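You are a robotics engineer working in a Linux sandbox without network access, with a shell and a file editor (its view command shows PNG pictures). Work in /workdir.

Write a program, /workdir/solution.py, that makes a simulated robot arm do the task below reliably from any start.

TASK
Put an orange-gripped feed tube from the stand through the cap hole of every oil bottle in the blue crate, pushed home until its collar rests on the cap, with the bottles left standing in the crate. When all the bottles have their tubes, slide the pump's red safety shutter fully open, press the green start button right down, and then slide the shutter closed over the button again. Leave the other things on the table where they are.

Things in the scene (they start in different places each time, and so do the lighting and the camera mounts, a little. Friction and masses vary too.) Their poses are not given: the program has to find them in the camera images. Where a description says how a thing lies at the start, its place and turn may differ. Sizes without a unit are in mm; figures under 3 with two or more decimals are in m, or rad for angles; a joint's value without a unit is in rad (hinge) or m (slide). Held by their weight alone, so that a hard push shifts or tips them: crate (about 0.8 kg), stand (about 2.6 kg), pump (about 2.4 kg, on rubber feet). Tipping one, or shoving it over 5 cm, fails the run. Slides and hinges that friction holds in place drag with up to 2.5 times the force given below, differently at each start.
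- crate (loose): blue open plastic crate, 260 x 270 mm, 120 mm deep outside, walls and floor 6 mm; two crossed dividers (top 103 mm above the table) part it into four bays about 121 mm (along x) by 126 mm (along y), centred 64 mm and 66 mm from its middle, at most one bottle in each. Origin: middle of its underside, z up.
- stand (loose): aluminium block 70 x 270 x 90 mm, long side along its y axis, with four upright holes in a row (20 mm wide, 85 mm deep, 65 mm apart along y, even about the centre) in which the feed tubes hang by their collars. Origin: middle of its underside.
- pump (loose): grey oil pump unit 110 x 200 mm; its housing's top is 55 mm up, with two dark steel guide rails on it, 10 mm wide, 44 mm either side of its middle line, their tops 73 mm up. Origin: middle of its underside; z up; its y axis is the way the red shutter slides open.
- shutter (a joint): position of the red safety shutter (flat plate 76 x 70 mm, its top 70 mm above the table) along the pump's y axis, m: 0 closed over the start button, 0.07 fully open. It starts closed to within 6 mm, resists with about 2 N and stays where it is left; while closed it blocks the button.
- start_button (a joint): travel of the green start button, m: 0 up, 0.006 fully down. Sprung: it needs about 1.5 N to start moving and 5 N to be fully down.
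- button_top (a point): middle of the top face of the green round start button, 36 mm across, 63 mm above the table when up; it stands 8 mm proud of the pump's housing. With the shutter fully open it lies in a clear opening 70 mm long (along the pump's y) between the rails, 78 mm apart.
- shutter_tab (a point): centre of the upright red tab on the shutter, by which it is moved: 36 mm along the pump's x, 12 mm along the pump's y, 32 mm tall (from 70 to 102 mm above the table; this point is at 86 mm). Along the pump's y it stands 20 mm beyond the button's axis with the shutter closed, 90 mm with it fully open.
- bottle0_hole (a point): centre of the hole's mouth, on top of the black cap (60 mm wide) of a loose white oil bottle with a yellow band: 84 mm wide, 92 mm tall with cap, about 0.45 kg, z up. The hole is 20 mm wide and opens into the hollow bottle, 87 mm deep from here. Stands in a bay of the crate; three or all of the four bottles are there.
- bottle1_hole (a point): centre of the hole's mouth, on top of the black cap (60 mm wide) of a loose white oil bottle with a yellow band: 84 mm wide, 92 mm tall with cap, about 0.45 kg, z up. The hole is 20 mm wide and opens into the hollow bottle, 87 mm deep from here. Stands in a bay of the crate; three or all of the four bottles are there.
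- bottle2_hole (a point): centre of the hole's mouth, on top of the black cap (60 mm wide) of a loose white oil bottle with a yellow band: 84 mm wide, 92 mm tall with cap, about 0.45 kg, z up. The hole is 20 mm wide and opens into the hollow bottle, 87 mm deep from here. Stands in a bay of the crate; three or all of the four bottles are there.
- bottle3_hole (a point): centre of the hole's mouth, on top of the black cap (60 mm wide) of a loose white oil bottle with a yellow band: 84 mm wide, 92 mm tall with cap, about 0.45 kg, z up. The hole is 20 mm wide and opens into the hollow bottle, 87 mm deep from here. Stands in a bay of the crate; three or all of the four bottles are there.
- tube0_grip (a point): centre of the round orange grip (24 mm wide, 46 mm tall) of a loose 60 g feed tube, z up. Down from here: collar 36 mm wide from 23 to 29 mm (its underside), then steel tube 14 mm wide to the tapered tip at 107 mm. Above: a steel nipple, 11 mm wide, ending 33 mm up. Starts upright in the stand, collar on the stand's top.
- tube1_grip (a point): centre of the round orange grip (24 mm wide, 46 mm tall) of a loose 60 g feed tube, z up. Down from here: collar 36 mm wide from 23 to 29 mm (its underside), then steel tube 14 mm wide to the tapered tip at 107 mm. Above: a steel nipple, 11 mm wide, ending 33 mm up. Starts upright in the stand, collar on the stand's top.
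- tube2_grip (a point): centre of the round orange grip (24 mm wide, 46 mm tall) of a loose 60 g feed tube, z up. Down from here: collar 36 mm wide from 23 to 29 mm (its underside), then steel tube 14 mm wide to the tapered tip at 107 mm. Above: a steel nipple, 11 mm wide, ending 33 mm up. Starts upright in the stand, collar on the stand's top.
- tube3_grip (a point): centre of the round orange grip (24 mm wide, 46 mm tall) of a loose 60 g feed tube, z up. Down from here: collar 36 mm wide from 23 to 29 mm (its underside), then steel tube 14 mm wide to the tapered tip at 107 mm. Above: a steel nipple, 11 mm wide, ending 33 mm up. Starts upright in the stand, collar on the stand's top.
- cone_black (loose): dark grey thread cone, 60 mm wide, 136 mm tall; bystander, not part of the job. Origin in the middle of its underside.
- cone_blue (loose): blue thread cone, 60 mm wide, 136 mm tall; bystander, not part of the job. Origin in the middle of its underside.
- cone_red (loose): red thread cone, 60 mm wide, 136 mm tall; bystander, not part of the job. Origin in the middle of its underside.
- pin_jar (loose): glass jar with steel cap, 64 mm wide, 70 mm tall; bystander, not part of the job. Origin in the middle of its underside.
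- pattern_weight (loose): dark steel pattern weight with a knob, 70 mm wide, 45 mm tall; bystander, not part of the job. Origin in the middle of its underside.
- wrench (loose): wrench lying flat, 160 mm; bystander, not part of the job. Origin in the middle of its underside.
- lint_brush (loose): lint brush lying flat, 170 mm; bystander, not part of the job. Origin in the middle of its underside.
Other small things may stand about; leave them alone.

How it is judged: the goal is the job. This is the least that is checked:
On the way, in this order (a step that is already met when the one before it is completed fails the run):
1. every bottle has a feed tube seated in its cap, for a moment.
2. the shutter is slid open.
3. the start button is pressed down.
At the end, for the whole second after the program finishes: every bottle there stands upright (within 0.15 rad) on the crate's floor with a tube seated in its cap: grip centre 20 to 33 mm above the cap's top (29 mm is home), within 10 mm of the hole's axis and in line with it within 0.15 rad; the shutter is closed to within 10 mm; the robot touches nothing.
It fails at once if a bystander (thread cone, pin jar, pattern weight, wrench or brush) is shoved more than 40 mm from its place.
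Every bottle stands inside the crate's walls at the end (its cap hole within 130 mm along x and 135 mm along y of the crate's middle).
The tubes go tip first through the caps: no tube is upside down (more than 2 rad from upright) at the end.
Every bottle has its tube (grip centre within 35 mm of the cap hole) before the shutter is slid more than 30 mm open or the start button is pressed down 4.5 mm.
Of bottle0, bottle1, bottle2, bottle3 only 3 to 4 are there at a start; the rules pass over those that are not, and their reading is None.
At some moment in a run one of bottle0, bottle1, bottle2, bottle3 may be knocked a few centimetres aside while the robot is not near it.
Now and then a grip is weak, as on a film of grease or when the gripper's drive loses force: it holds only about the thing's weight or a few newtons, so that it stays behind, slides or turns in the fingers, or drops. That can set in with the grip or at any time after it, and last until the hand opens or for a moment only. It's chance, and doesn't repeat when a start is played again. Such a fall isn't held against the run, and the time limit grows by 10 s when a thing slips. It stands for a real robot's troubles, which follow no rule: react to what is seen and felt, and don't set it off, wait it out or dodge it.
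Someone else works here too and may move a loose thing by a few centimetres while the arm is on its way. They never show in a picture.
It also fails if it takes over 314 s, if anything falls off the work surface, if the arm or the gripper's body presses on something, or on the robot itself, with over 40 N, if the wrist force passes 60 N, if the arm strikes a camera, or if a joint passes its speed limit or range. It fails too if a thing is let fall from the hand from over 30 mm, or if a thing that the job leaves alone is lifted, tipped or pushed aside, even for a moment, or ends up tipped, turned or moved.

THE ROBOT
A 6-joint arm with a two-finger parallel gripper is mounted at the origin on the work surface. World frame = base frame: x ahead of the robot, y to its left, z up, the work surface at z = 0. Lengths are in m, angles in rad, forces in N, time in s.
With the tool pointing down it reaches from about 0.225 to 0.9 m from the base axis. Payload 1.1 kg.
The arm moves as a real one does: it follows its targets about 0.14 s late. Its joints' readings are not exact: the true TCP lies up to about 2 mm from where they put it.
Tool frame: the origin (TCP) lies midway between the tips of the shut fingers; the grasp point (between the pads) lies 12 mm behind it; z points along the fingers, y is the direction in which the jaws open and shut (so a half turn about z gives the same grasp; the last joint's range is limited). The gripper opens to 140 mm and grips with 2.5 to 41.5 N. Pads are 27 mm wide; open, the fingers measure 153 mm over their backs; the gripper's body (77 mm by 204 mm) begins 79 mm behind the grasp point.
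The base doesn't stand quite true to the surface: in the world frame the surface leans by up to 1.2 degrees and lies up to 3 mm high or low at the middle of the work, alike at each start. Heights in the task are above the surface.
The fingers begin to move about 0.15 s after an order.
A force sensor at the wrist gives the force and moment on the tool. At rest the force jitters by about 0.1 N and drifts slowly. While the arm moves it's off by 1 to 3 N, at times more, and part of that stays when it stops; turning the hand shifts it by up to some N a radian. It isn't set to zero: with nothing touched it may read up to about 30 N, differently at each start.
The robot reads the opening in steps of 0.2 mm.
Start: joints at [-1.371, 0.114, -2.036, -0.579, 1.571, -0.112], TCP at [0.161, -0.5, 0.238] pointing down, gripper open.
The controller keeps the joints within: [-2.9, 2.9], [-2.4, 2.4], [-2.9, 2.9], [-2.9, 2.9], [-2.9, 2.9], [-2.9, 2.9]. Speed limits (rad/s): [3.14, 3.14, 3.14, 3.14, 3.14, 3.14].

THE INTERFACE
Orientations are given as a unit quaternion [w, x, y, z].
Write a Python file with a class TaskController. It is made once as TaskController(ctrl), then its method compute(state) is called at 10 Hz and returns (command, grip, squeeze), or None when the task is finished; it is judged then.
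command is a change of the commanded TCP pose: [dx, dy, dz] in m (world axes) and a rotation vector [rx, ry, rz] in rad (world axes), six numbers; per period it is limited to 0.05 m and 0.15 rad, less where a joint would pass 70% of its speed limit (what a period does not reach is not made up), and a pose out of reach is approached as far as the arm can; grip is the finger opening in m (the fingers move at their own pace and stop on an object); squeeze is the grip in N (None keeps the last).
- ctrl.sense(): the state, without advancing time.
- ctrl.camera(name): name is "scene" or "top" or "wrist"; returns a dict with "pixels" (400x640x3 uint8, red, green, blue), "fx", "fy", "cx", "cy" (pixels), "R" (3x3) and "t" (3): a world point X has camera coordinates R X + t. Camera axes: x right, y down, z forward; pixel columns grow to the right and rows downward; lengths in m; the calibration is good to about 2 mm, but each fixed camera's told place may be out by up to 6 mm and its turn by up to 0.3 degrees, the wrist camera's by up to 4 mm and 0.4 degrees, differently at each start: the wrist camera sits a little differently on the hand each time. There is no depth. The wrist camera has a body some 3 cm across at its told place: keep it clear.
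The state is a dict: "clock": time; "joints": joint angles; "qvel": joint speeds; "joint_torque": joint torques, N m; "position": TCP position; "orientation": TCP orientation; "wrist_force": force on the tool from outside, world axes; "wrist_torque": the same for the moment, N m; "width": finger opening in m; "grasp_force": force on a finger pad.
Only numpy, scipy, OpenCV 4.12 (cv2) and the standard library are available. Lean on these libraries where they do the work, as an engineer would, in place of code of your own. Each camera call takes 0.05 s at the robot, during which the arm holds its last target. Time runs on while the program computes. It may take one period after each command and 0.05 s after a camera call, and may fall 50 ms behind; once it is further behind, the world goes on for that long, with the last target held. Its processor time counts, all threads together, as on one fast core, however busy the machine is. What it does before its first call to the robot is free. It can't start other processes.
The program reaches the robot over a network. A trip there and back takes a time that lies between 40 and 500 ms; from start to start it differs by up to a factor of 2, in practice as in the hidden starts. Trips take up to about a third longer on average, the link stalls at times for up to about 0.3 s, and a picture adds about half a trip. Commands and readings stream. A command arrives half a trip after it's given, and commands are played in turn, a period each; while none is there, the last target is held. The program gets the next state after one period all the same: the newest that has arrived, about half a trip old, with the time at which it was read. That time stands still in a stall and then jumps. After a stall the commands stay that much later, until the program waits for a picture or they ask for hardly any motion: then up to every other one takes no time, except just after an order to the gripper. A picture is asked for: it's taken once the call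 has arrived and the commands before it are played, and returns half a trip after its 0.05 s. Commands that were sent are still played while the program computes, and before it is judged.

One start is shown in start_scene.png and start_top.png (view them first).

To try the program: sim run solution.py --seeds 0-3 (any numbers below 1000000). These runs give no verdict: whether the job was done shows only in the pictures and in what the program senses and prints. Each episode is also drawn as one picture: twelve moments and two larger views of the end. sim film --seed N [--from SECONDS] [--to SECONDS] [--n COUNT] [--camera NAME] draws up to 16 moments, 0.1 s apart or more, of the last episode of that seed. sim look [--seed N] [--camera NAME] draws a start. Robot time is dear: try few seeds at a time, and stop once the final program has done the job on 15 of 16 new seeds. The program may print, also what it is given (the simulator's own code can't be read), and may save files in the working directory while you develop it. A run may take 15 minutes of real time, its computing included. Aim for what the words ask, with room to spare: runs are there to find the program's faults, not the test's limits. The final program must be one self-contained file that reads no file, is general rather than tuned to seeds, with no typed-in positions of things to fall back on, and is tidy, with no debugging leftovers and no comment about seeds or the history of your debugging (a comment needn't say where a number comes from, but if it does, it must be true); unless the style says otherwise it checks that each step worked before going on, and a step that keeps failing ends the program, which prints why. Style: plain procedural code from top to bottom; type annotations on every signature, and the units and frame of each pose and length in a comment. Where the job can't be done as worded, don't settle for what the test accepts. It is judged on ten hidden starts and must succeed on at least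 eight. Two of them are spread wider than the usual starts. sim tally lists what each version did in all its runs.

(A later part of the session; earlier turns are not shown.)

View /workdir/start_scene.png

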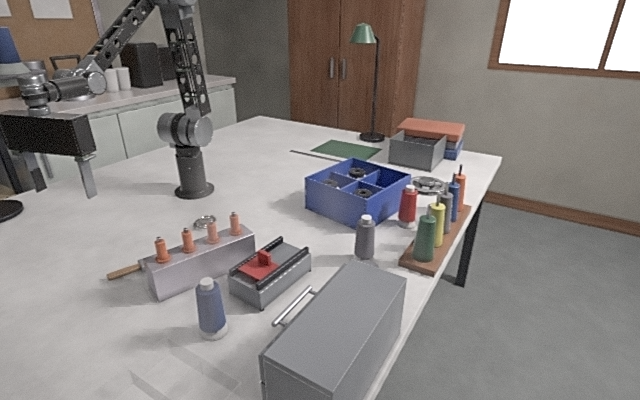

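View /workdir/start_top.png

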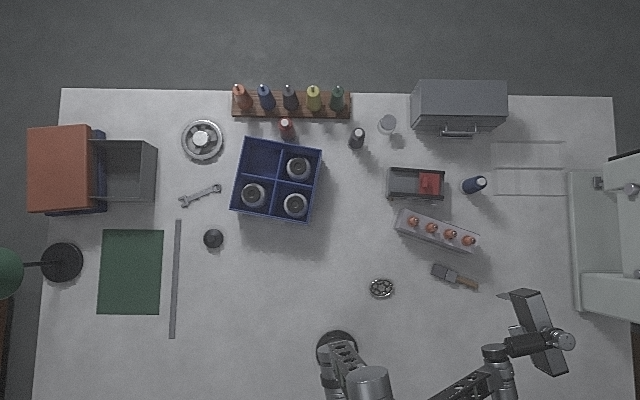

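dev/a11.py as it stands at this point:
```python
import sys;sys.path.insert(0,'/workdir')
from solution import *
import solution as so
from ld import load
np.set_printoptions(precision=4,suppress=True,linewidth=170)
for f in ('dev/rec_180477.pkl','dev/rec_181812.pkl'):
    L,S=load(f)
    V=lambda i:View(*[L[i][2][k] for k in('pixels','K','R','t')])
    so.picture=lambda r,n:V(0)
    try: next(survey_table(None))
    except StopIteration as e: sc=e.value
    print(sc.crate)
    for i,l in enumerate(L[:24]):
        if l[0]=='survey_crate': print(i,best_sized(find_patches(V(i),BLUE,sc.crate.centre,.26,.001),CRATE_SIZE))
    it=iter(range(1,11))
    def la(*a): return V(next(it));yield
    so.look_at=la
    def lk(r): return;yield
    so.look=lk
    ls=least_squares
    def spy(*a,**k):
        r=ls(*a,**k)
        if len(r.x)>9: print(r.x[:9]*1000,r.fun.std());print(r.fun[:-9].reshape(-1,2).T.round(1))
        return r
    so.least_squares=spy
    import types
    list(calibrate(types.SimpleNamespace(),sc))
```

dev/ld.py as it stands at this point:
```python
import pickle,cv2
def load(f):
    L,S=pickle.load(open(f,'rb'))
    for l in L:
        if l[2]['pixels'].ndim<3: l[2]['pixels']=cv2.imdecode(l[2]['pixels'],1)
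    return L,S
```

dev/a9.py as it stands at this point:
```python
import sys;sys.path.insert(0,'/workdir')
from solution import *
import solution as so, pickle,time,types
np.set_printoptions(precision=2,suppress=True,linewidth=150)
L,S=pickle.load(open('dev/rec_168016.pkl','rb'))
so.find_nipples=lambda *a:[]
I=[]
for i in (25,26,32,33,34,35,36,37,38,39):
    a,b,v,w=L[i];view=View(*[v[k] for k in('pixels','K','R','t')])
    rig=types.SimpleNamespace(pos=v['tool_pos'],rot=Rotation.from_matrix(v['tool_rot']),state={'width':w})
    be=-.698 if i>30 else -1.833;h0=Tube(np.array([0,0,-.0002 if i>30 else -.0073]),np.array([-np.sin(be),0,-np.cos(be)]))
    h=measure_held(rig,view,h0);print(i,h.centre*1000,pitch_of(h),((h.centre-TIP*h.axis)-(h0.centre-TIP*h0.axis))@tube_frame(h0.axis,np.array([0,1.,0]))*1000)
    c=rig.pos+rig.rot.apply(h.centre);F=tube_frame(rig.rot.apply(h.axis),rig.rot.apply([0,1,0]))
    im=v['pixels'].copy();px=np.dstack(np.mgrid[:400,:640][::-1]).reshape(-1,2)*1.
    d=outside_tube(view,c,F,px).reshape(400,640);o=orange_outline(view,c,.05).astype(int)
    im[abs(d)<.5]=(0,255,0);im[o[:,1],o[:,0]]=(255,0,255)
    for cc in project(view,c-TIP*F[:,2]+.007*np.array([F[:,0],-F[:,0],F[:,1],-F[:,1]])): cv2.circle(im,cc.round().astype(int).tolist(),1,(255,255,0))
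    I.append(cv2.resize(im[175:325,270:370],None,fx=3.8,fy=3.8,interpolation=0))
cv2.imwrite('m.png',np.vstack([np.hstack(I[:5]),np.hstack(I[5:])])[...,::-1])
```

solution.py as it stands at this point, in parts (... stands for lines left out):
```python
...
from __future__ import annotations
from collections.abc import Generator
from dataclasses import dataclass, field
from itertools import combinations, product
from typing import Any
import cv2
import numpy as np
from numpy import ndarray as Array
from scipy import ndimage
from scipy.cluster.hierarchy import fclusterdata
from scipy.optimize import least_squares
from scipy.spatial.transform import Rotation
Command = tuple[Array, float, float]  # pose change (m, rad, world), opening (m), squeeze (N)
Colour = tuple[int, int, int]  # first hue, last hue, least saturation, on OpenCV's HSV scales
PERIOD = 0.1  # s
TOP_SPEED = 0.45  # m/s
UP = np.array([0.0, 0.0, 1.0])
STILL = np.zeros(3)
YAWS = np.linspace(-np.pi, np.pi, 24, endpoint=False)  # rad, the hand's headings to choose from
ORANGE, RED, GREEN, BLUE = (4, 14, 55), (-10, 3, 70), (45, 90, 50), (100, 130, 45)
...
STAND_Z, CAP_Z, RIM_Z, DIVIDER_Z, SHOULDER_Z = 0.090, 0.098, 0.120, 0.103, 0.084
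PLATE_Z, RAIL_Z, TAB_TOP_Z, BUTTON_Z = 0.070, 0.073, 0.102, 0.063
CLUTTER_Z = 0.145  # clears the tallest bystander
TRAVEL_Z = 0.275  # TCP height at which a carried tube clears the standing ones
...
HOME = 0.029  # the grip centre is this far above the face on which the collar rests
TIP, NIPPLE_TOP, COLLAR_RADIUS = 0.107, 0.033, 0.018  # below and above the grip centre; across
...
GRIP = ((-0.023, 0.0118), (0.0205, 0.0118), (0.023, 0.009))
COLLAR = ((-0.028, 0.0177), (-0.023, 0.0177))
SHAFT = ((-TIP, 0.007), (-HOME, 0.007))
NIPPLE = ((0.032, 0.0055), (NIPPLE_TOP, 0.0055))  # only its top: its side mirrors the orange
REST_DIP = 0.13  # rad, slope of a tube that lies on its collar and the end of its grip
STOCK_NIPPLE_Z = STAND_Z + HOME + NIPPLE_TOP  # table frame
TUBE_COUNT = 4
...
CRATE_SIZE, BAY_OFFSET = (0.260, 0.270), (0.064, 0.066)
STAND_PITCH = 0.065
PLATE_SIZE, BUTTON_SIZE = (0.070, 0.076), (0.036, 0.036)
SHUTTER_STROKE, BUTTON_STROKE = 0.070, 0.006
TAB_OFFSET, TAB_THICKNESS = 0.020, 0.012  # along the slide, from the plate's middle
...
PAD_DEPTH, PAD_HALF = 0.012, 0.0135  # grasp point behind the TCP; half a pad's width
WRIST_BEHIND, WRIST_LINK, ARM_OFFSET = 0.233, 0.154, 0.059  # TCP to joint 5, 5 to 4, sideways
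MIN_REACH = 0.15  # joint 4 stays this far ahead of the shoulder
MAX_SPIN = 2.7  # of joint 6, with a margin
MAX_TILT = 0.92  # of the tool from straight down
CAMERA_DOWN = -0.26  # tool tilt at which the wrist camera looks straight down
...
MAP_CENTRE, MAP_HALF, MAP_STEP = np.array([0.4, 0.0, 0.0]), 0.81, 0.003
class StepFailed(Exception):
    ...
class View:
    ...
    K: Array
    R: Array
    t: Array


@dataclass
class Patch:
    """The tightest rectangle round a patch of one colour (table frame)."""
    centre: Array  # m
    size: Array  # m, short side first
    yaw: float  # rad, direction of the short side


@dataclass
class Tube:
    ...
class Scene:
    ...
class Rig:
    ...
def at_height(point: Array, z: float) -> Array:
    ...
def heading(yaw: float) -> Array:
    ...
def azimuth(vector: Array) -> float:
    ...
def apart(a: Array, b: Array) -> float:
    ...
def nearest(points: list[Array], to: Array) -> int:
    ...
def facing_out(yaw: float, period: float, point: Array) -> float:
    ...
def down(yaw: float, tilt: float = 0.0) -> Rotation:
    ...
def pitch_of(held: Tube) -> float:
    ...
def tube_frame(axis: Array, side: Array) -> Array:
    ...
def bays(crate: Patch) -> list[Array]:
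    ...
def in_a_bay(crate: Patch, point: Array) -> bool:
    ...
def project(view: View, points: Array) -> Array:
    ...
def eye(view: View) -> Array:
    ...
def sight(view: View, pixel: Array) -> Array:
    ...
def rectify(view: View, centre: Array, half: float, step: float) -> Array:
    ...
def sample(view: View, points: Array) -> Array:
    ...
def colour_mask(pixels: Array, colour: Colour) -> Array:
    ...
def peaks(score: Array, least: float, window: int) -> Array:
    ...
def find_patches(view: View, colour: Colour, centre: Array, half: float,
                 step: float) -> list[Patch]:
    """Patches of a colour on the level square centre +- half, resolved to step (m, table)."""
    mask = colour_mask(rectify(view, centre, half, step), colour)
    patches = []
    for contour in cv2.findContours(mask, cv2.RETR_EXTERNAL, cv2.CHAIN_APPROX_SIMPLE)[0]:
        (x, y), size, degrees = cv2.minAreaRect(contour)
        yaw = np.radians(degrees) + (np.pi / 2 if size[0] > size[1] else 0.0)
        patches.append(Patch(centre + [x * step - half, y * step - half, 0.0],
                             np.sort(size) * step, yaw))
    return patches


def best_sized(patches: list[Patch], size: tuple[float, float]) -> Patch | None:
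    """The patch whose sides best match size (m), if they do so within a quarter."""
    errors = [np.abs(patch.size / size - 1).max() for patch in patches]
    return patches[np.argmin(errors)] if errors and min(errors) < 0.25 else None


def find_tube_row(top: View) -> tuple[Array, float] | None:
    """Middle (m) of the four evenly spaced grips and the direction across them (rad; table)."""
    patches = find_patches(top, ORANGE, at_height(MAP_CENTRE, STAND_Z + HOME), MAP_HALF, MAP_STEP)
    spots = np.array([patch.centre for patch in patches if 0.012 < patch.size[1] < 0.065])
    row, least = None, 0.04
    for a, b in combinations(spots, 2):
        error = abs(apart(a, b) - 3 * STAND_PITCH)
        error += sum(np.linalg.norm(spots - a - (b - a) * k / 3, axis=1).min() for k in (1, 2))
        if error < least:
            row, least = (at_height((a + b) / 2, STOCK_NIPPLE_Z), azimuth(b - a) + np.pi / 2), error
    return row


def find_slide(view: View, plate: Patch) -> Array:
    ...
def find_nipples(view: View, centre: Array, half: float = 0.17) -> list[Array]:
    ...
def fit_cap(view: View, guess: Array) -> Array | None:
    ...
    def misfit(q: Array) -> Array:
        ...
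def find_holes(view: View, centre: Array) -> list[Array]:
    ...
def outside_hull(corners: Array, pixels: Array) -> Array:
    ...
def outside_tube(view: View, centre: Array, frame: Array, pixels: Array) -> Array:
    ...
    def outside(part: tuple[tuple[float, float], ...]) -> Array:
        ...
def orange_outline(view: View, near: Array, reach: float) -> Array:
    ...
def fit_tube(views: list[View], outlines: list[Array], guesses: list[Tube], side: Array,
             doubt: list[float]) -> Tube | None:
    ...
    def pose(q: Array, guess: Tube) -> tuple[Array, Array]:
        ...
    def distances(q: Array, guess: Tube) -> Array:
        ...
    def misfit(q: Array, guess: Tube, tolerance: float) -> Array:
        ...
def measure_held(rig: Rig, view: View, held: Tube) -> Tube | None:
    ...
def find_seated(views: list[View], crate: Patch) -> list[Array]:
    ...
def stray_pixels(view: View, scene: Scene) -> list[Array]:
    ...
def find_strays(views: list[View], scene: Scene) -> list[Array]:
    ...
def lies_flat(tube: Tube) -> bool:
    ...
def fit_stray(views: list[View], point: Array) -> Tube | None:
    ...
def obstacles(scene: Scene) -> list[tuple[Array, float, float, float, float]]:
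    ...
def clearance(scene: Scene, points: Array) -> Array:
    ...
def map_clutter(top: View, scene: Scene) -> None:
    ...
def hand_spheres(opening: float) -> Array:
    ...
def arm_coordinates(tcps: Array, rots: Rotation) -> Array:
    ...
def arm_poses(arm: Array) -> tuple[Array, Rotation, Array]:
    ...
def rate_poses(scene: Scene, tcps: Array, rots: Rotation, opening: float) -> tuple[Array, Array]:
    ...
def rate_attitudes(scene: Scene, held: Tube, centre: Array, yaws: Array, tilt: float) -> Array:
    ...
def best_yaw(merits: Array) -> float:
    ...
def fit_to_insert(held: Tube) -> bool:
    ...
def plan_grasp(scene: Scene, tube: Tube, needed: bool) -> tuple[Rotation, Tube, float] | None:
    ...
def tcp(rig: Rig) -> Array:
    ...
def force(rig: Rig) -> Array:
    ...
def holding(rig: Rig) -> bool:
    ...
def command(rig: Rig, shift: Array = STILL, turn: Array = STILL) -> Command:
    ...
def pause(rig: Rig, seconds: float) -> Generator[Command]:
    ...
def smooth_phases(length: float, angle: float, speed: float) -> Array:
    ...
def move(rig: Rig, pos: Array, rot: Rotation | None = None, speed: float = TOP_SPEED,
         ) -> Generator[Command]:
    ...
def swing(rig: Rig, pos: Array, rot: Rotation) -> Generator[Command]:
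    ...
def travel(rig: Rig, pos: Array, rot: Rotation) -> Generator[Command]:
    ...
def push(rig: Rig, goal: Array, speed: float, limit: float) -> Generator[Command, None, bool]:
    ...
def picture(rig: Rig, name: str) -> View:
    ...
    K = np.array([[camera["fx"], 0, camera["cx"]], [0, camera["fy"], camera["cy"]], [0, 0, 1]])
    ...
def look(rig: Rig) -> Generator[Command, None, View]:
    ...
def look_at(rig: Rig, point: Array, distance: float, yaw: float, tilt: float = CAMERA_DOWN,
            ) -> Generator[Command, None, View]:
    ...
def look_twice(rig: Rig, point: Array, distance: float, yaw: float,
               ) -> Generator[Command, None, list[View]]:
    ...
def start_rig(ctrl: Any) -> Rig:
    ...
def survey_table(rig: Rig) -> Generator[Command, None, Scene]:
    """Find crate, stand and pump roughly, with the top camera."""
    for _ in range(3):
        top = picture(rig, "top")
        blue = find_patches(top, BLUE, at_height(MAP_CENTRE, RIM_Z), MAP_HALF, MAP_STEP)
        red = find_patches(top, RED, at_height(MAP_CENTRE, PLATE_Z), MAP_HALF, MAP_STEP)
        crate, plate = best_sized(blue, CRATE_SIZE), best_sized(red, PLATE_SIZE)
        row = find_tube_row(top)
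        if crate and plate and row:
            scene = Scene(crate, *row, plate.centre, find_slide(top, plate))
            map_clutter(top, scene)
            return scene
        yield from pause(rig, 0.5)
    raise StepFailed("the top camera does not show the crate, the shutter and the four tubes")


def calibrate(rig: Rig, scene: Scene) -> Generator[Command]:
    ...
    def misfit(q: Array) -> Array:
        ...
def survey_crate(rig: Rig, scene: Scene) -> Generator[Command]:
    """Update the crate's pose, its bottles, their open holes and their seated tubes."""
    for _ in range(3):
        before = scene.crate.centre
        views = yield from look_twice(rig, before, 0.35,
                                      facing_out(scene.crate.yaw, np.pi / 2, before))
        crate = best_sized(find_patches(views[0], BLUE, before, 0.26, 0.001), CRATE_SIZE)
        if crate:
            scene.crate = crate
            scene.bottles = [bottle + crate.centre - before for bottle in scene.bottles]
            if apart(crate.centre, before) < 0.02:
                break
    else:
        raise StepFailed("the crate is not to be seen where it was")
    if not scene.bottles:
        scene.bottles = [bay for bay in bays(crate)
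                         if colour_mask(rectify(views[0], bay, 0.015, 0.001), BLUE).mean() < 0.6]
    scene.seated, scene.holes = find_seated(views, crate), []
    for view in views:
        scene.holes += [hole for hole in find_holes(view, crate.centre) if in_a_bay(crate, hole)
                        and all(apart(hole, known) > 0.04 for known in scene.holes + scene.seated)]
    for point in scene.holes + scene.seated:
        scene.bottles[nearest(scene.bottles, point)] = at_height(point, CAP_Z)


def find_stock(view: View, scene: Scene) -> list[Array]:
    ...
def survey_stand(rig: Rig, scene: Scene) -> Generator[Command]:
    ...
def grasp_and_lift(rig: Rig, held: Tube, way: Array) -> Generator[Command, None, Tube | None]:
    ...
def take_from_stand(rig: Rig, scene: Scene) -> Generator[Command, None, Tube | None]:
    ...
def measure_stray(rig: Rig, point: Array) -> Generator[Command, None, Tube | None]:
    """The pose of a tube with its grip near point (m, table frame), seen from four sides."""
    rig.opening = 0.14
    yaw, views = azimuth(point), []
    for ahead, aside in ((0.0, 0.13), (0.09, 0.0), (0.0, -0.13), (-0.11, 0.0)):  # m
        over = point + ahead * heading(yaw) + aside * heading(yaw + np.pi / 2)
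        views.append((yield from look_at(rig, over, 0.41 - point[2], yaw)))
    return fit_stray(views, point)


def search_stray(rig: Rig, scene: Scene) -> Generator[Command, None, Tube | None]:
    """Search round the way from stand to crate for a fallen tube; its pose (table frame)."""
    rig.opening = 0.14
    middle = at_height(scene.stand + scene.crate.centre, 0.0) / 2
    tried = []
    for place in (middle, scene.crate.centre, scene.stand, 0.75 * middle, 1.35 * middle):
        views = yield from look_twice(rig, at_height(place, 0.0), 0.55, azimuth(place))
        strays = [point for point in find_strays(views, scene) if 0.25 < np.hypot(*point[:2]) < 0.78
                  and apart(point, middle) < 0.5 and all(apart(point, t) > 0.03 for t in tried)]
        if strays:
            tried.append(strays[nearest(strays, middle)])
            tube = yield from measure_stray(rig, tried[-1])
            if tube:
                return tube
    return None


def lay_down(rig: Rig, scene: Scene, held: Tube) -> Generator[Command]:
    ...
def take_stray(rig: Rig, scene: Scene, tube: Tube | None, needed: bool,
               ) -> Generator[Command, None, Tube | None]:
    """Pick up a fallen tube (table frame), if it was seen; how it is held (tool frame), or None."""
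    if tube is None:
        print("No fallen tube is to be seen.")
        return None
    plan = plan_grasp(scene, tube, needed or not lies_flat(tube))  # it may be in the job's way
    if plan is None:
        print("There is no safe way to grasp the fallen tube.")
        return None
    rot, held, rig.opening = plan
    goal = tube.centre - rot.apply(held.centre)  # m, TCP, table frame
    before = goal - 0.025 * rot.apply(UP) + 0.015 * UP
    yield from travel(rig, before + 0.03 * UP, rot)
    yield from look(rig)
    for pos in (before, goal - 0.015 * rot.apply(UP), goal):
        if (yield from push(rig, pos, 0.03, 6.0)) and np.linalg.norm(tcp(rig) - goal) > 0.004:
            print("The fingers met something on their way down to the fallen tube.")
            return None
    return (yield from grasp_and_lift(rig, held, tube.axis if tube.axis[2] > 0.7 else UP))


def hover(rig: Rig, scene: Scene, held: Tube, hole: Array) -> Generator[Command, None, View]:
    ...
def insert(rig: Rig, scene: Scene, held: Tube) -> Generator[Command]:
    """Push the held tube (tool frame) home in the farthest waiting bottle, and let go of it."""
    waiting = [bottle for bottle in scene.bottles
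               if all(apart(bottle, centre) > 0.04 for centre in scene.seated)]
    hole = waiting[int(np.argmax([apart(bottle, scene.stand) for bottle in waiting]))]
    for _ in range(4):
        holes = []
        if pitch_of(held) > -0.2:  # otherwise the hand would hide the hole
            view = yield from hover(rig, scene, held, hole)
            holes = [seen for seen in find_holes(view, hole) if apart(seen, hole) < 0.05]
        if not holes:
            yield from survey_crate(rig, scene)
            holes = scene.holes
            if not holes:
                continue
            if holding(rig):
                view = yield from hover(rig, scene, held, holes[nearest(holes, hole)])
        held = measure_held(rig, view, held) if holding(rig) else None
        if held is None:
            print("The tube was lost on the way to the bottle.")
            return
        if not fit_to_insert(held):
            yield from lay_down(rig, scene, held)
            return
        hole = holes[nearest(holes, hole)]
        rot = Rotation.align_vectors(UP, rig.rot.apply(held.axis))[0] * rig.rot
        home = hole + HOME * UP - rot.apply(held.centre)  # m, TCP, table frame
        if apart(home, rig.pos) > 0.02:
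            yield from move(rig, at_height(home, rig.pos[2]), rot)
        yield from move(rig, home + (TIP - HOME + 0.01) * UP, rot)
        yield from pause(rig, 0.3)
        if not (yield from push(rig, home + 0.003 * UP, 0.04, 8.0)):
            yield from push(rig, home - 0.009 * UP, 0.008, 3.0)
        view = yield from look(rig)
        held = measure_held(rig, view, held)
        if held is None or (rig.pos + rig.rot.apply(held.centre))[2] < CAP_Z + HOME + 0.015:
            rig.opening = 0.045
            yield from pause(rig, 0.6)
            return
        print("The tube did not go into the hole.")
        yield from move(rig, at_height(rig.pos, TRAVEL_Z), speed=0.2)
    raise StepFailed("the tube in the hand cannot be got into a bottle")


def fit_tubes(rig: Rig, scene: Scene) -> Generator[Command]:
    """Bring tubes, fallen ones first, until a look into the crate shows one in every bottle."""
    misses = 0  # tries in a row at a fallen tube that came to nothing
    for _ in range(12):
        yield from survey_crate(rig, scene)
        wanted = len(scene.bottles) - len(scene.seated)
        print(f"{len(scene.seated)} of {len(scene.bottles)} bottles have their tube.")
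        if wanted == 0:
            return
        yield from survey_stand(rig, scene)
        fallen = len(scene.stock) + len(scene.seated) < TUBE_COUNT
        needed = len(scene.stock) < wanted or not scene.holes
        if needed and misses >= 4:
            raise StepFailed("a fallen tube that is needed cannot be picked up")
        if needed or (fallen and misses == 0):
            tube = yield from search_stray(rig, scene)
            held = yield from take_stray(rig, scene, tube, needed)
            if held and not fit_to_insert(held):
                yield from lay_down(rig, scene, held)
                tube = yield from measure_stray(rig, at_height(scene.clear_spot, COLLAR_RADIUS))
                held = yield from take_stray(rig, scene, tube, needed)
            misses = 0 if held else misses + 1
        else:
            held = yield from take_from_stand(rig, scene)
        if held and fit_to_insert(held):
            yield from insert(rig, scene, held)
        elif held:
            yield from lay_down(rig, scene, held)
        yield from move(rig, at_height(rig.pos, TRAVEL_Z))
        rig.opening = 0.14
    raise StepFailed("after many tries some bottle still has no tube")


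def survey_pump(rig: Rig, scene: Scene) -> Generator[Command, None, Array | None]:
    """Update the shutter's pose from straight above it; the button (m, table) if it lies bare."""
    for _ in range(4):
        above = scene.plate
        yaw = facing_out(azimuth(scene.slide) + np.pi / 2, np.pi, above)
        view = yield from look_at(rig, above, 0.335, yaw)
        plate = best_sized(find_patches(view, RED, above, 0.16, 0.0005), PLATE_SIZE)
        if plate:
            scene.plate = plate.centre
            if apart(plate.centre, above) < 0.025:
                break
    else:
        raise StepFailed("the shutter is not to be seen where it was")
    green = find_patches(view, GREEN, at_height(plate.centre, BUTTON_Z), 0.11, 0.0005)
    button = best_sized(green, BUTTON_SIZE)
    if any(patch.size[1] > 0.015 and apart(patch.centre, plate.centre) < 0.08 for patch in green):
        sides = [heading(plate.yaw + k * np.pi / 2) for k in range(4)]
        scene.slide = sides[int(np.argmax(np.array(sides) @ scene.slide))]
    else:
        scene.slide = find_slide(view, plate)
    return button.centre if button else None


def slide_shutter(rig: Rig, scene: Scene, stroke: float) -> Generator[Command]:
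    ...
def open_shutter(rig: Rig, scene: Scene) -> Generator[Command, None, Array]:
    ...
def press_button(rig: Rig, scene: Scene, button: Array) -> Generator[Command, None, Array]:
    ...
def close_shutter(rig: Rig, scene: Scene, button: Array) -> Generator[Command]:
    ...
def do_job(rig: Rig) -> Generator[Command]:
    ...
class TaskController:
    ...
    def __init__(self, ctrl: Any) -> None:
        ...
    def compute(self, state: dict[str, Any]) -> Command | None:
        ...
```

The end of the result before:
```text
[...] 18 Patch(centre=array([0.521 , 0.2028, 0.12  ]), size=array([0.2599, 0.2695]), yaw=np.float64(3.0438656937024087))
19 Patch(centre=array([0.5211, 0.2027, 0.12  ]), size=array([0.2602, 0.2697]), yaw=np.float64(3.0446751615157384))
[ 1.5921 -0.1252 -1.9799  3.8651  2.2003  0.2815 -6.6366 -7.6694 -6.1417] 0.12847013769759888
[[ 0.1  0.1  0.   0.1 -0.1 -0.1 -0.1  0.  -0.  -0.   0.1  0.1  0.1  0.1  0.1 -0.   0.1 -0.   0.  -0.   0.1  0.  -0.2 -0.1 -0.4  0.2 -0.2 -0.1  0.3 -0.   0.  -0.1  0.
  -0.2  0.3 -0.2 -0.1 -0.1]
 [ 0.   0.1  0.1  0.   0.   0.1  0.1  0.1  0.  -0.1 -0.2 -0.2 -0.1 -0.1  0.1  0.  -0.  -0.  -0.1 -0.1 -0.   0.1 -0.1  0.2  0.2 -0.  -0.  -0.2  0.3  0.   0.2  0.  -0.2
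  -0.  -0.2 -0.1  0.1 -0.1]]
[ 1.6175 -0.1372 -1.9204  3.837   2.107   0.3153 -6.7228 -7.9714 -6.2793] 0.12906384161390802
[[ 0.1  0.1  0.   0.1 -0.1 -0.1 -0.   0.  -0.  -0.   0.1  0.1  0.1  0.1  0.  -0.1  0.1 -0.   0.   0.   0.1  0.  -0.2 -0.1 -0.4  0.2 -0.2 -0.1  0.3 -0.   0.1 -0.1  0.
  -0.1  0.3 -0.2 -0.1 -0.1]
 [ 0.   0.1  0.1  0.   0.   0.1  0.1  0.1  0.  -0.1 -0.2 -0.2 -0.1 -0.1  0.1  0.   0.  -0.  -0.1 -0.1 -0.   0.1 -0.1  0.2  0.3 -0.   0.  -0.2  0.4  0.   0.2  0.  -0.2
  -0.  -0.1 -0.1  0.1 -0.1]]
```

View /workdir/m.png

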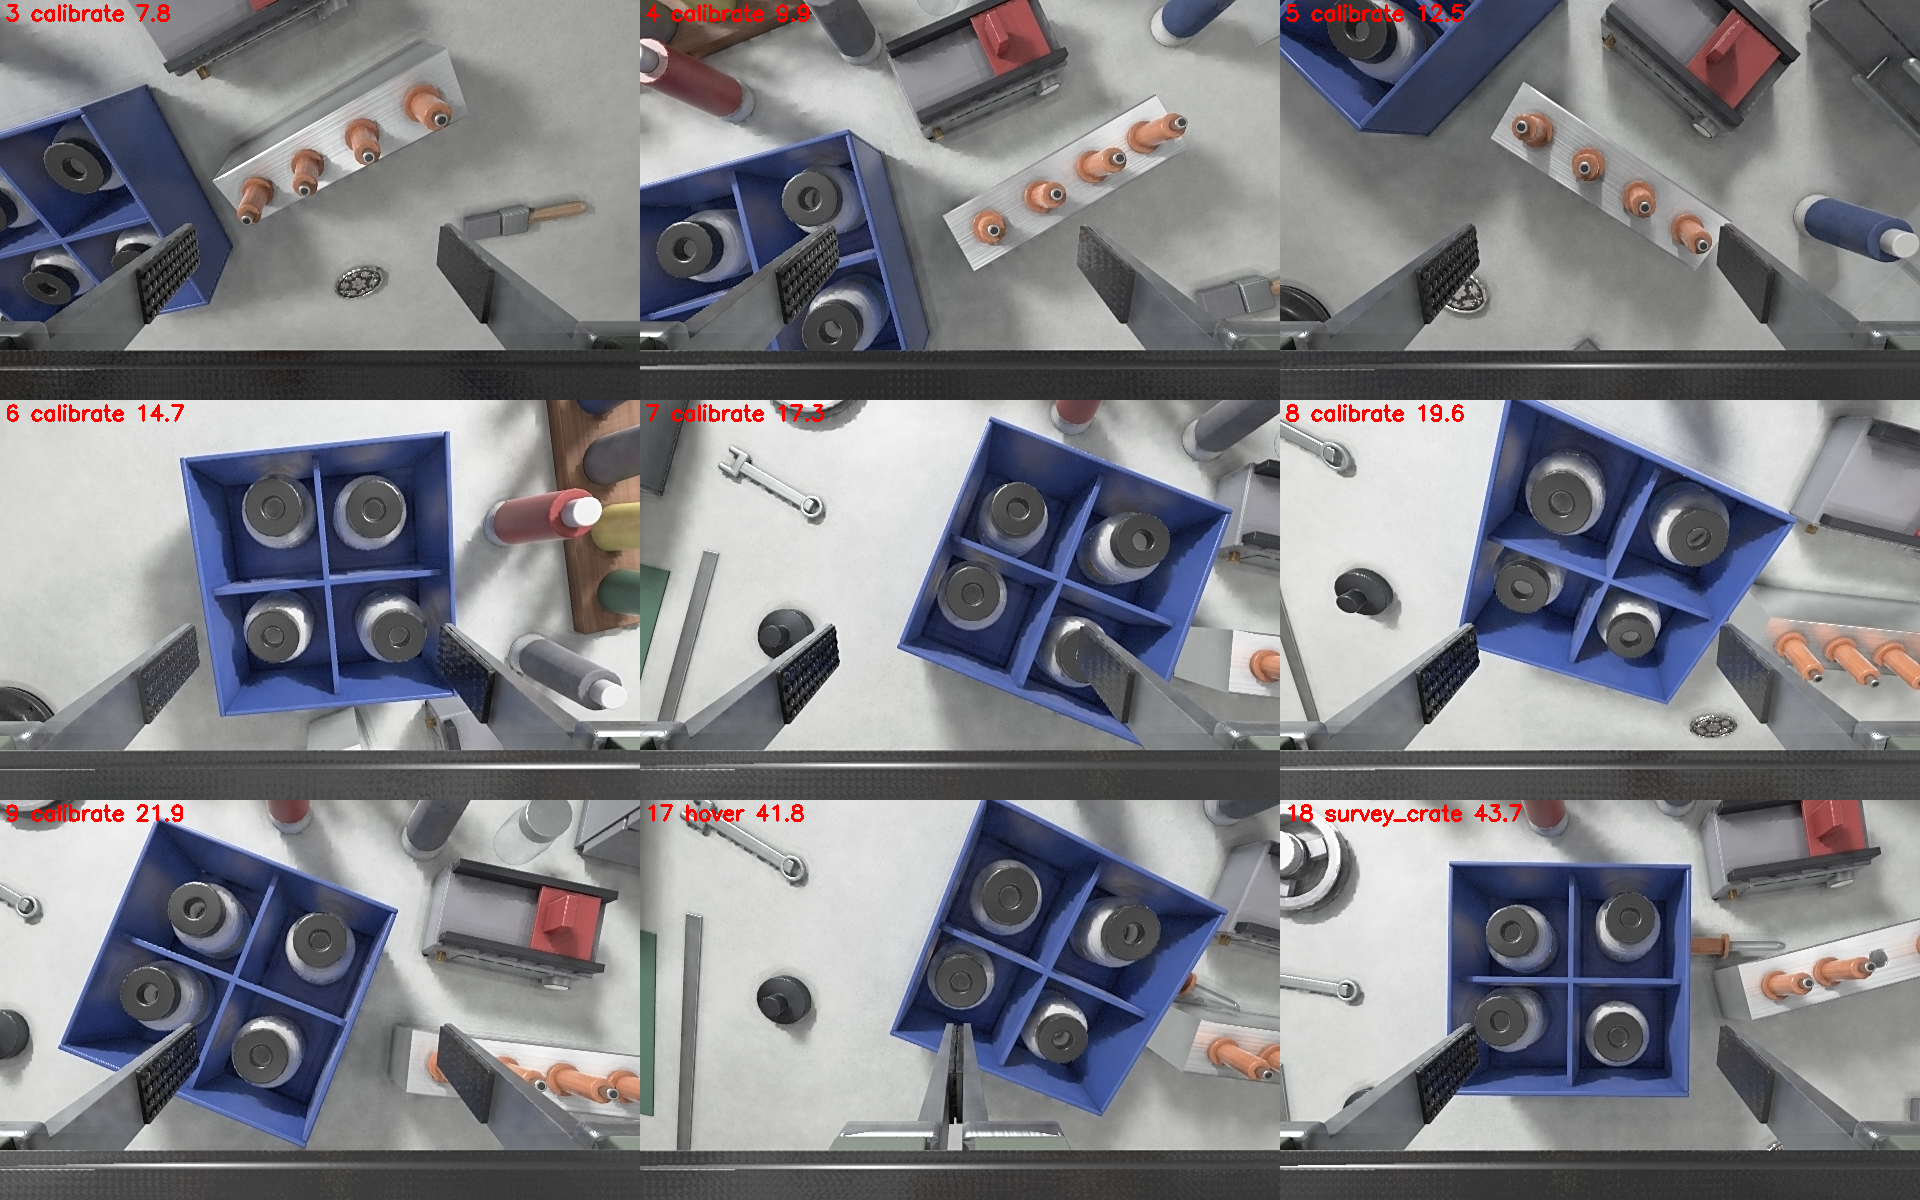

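```bash
cd /workdir; python3 - <<'E'
s=open('solution.py').read()
def rep(a,b):
    global s
    assert s.count(a)==1,(s.count(a),a)
    s=s.replace(a,b)
def block(a,b,new):
    global s
    i=s.index(a);j=s.index(b,i);s=s[:i]+new+s[j:]
rep('''    """The tightest rectangle round a patch of one colour (table frame)."""
''','''    """A level patch of one colour and the rectangle round it (table frame)."""
    outline: Array  # m, x and y of points on its edge
''')
block("    for contour in cv2.findContours(mask, cv2.RETR_EXTERNAL","def find_tube_row",'''    for contour in cv2.findContours(mask, cv2.RETR_EXTERNAL, cv2.CHAIN_APPROX_NONE)[0]:
        (x, y), size, degrees = cv2.minAreaRect(contour)
        yaw = np.radians(degrees) + (np.pi / 2 if size[0] > size[1] else 0.0)
        patches.append(Patch(centre[:2] + contour[:, 0] * step - half,
                             centre + [x * step - half, y * step - half, 0.0],
                             np.sort(size) * step, yaw))
    return patches


def best_sized(patches: list[Patch], size: tuple[float, float]) -> Patch | None:
    """The patch whose sides best match size (m), if they do so within a third."""
    errors = [np.abs(patch.size / size - 1).max() for patch in patches]
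    return patches[np.argmin(errors)] if errors and min(errors) < 1 / 3 else None


def find_rectangle(patches: list[Patch], size: tuple[float, float]) -> Patch | None:
    """The patch that is a rectangle of this size (m), placed by its edges and not its glints."""
    patch = best_sized(patches, size)
    if patch is None:
        return None

    def misfit(q: Array) -> Array:
        """Edge errors (m) for the middle q[:2] (m, table), yaw q[2] (rad) and a margin q[3] (m)."""
        axes = np.array([heading(q[2])[:2], heading(q[2] + np.pi / 2)[:2]])
        beyond = abs((patch.outline - q[:2]) @ axes.T) - np.array(size) / 2
        return beyond.max(axis=1) - q[3]

    fits = [least_squares(misfit, np.r_[patch.centre[:2], patch.yaw + turn, 0.0], loss="cauchy",
                          f_scale=0.001, x_scale="jac") for turn in (0.0, np.pi / 2)]
    x, y, yaw, _ = fits[np.argmin([fit.cost for fit in fits])].x
    return Patch(patch.outline, np.array([x, y, patch.centre[2]]), np.array(size), yaw)


''')
rep("crate, plate = best_sized(blue, CRATE_SIZE), best_sized(red, PLATE_SIZE)","crate, plate = find_rectangle(blue, CRATE_SIZE), find_rectangle(red, PLATE_SIZE)")
rep("        crate = best_sized(find_patches(views[0], BLUE, before, 0.26, 0.001), CRATE_SIZE)",
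"        blue = [patch for view in views for patch in find_patches(view, BLUE, before, 0.26, 0.001)]\n        crate = find_rectangle(blue, CRATE_SIZE)")
rep("plate = best_sized(find_patches(view, RED","plate = find_rectangle(find_patches(view, RED")
rep('''    for _ in range(4):
        above = scene.plate
''','''    rig.opening = 0.14
    for _ in range(4):
        above = scene.plate
''')
rep("needed = len(scene.stock) < wanted or not scene.holes","needed = not scene.stock or not scene.holes")
rep('''        wanted = len(scene.bottles) - len(scene.seated)
''','')
rep("if wanted == 0:","if len(scene.seated) == len(scene.bottles) and not scene.holes:")
rep("push(rig, pos, 0.03, 6.0)","push(rig, pos, 0.02, 5.0)")
open('solution.py','w').write(s)
E
sed -i 's/best_sized/find_rectangle/' dev/a11.py; python3 dev/a11.py | grep -o "centre=.*"
cat > dev/a9.py <<'E'
import sys;sys.path.insert(0,'/workdir')
from solution import *
import solution as so, pickle,time,types
from ld import load
np.set_printoptions(precision=2,suppress=True,linewidth=150)
so.find_nipples=lambda *a:[]
I=[]
for f,ids,c0,be in eval(sys.argv[1]):
  L,S=load(f'dev/rec_{f}.pkl')
  for i in ids:
    a,b,v,w=L[i];view=View(*[v[k] for k in('pixels','K','R','t')])
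    rig=types.SimpleNamespace(pos=v['tool_pos'],rot=Rotation.from_matrix(v['tool_rot']),state={'width':w})
    h0=Tube(np.array(c0)/1000,np.array([-np.sin(be),0,-np.cos(be)]))
    h=measure_held(rig,view,h0);print(i,h is h0,h.centre*1000,pitch_of(h),((h.centre-TIP*h.axis)-(h0.centre-TIP*h0.axis))@tube_frame(h0.axis,np.array([0,1.,0]))*1000)
    c=rig.pos+rig.rot.apply(h.centre);F=tube_frame(rig.rot.apply(h.axis),rig.rot.apply([0,1,0]))
    im=v['pixels'].copy();px=np.dstack(np.mgrid[:400,:640][::-1]).reshape(-1,2)*1.
    d=outside_tube(view,c,F,px).reshape(400,640);o=orange_outline(view,c,.05).astype(int)
    im[abs(d)<.5]=(0,255,0);im[o[:,1],o[:,0]]=(255,0,255)
    for cc in project(view,c-TIP*F[:,2]+.004*np.array([F[:,0],-F[:,0],F[:,1],-F[:,1]])): cv2.circle(im,cc.round().astype(int).tolist(),1,(255,255,0))
    I.append(cv2.resize(im[50:350,270:370],None,fx=3,fy=3,interpolation=0))
cv2.imwrite('m.png',np.hstack(I)[...,::-1])
E
python3 dev/a9.py "[(181812,[28,29],[0,0,-3.4],2.182),(168016,[25,32,34],[0,0,-7],-1.83)][:1]"
```

View /workdir/m.png

```text
centre=array([0.5152, 0.1236, 0.12  ]), size=array([0.26, 0.27]), yaw=np.float64(3.0133227473778863))
centre=array([0.5182, 0.1195, 0.12  ]), size=array([0.26, 0.27]), yaw=np.float64(2.998203120945133))
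centre=array([0.5183, 0.1197, 0.12  ]), size=array([0.26, 0.27]), yaw=np.float64(2.99759357100628))
centre=array([0.5182, 0.1196, 0.12  ]), size=array([0.26, 0.27]), yaw=np.float64(2.997766869495602))
centre=array([0.5183, 0.1198, 0.12  ]), size=array([0.26, 0.27]), yaw=np.float64(2.9972506930016505))
centre=array([0.5237, 0.2057, 0.12  ]), size=array([0.26, 0.27]), yaw=np.float64(3.042061858987826))
centre=array([0.5212, 0.2025, 0.12  ]), size=array([0.26, 0.27]), yaw=np.float64(3.042627688419026))
centre=array([0.5212, 0.2029, 0.12  ]), size=array([0.26, 0.27]), yaw=np.float64(3.042885903446615))
centre=array([0.5212, 0.2025, 0.12  ]), size=array([0.26, 0.27]), yaw=np.float64(3.0425677894853953))
centre=array([0.5212, 0.2027, 0.12  ]), size=array([0.26, 0.27]), yaw=np.float64(3.04251781174354))
28 False [ 0.56 -0.27 -8.91] 1.6790489286018697 [47.39 -0.51  9.63]
29 False [ 6.25 -0.26 -9.86] 2.0271507208283865 [14.8  -0.5  -7.55]
```

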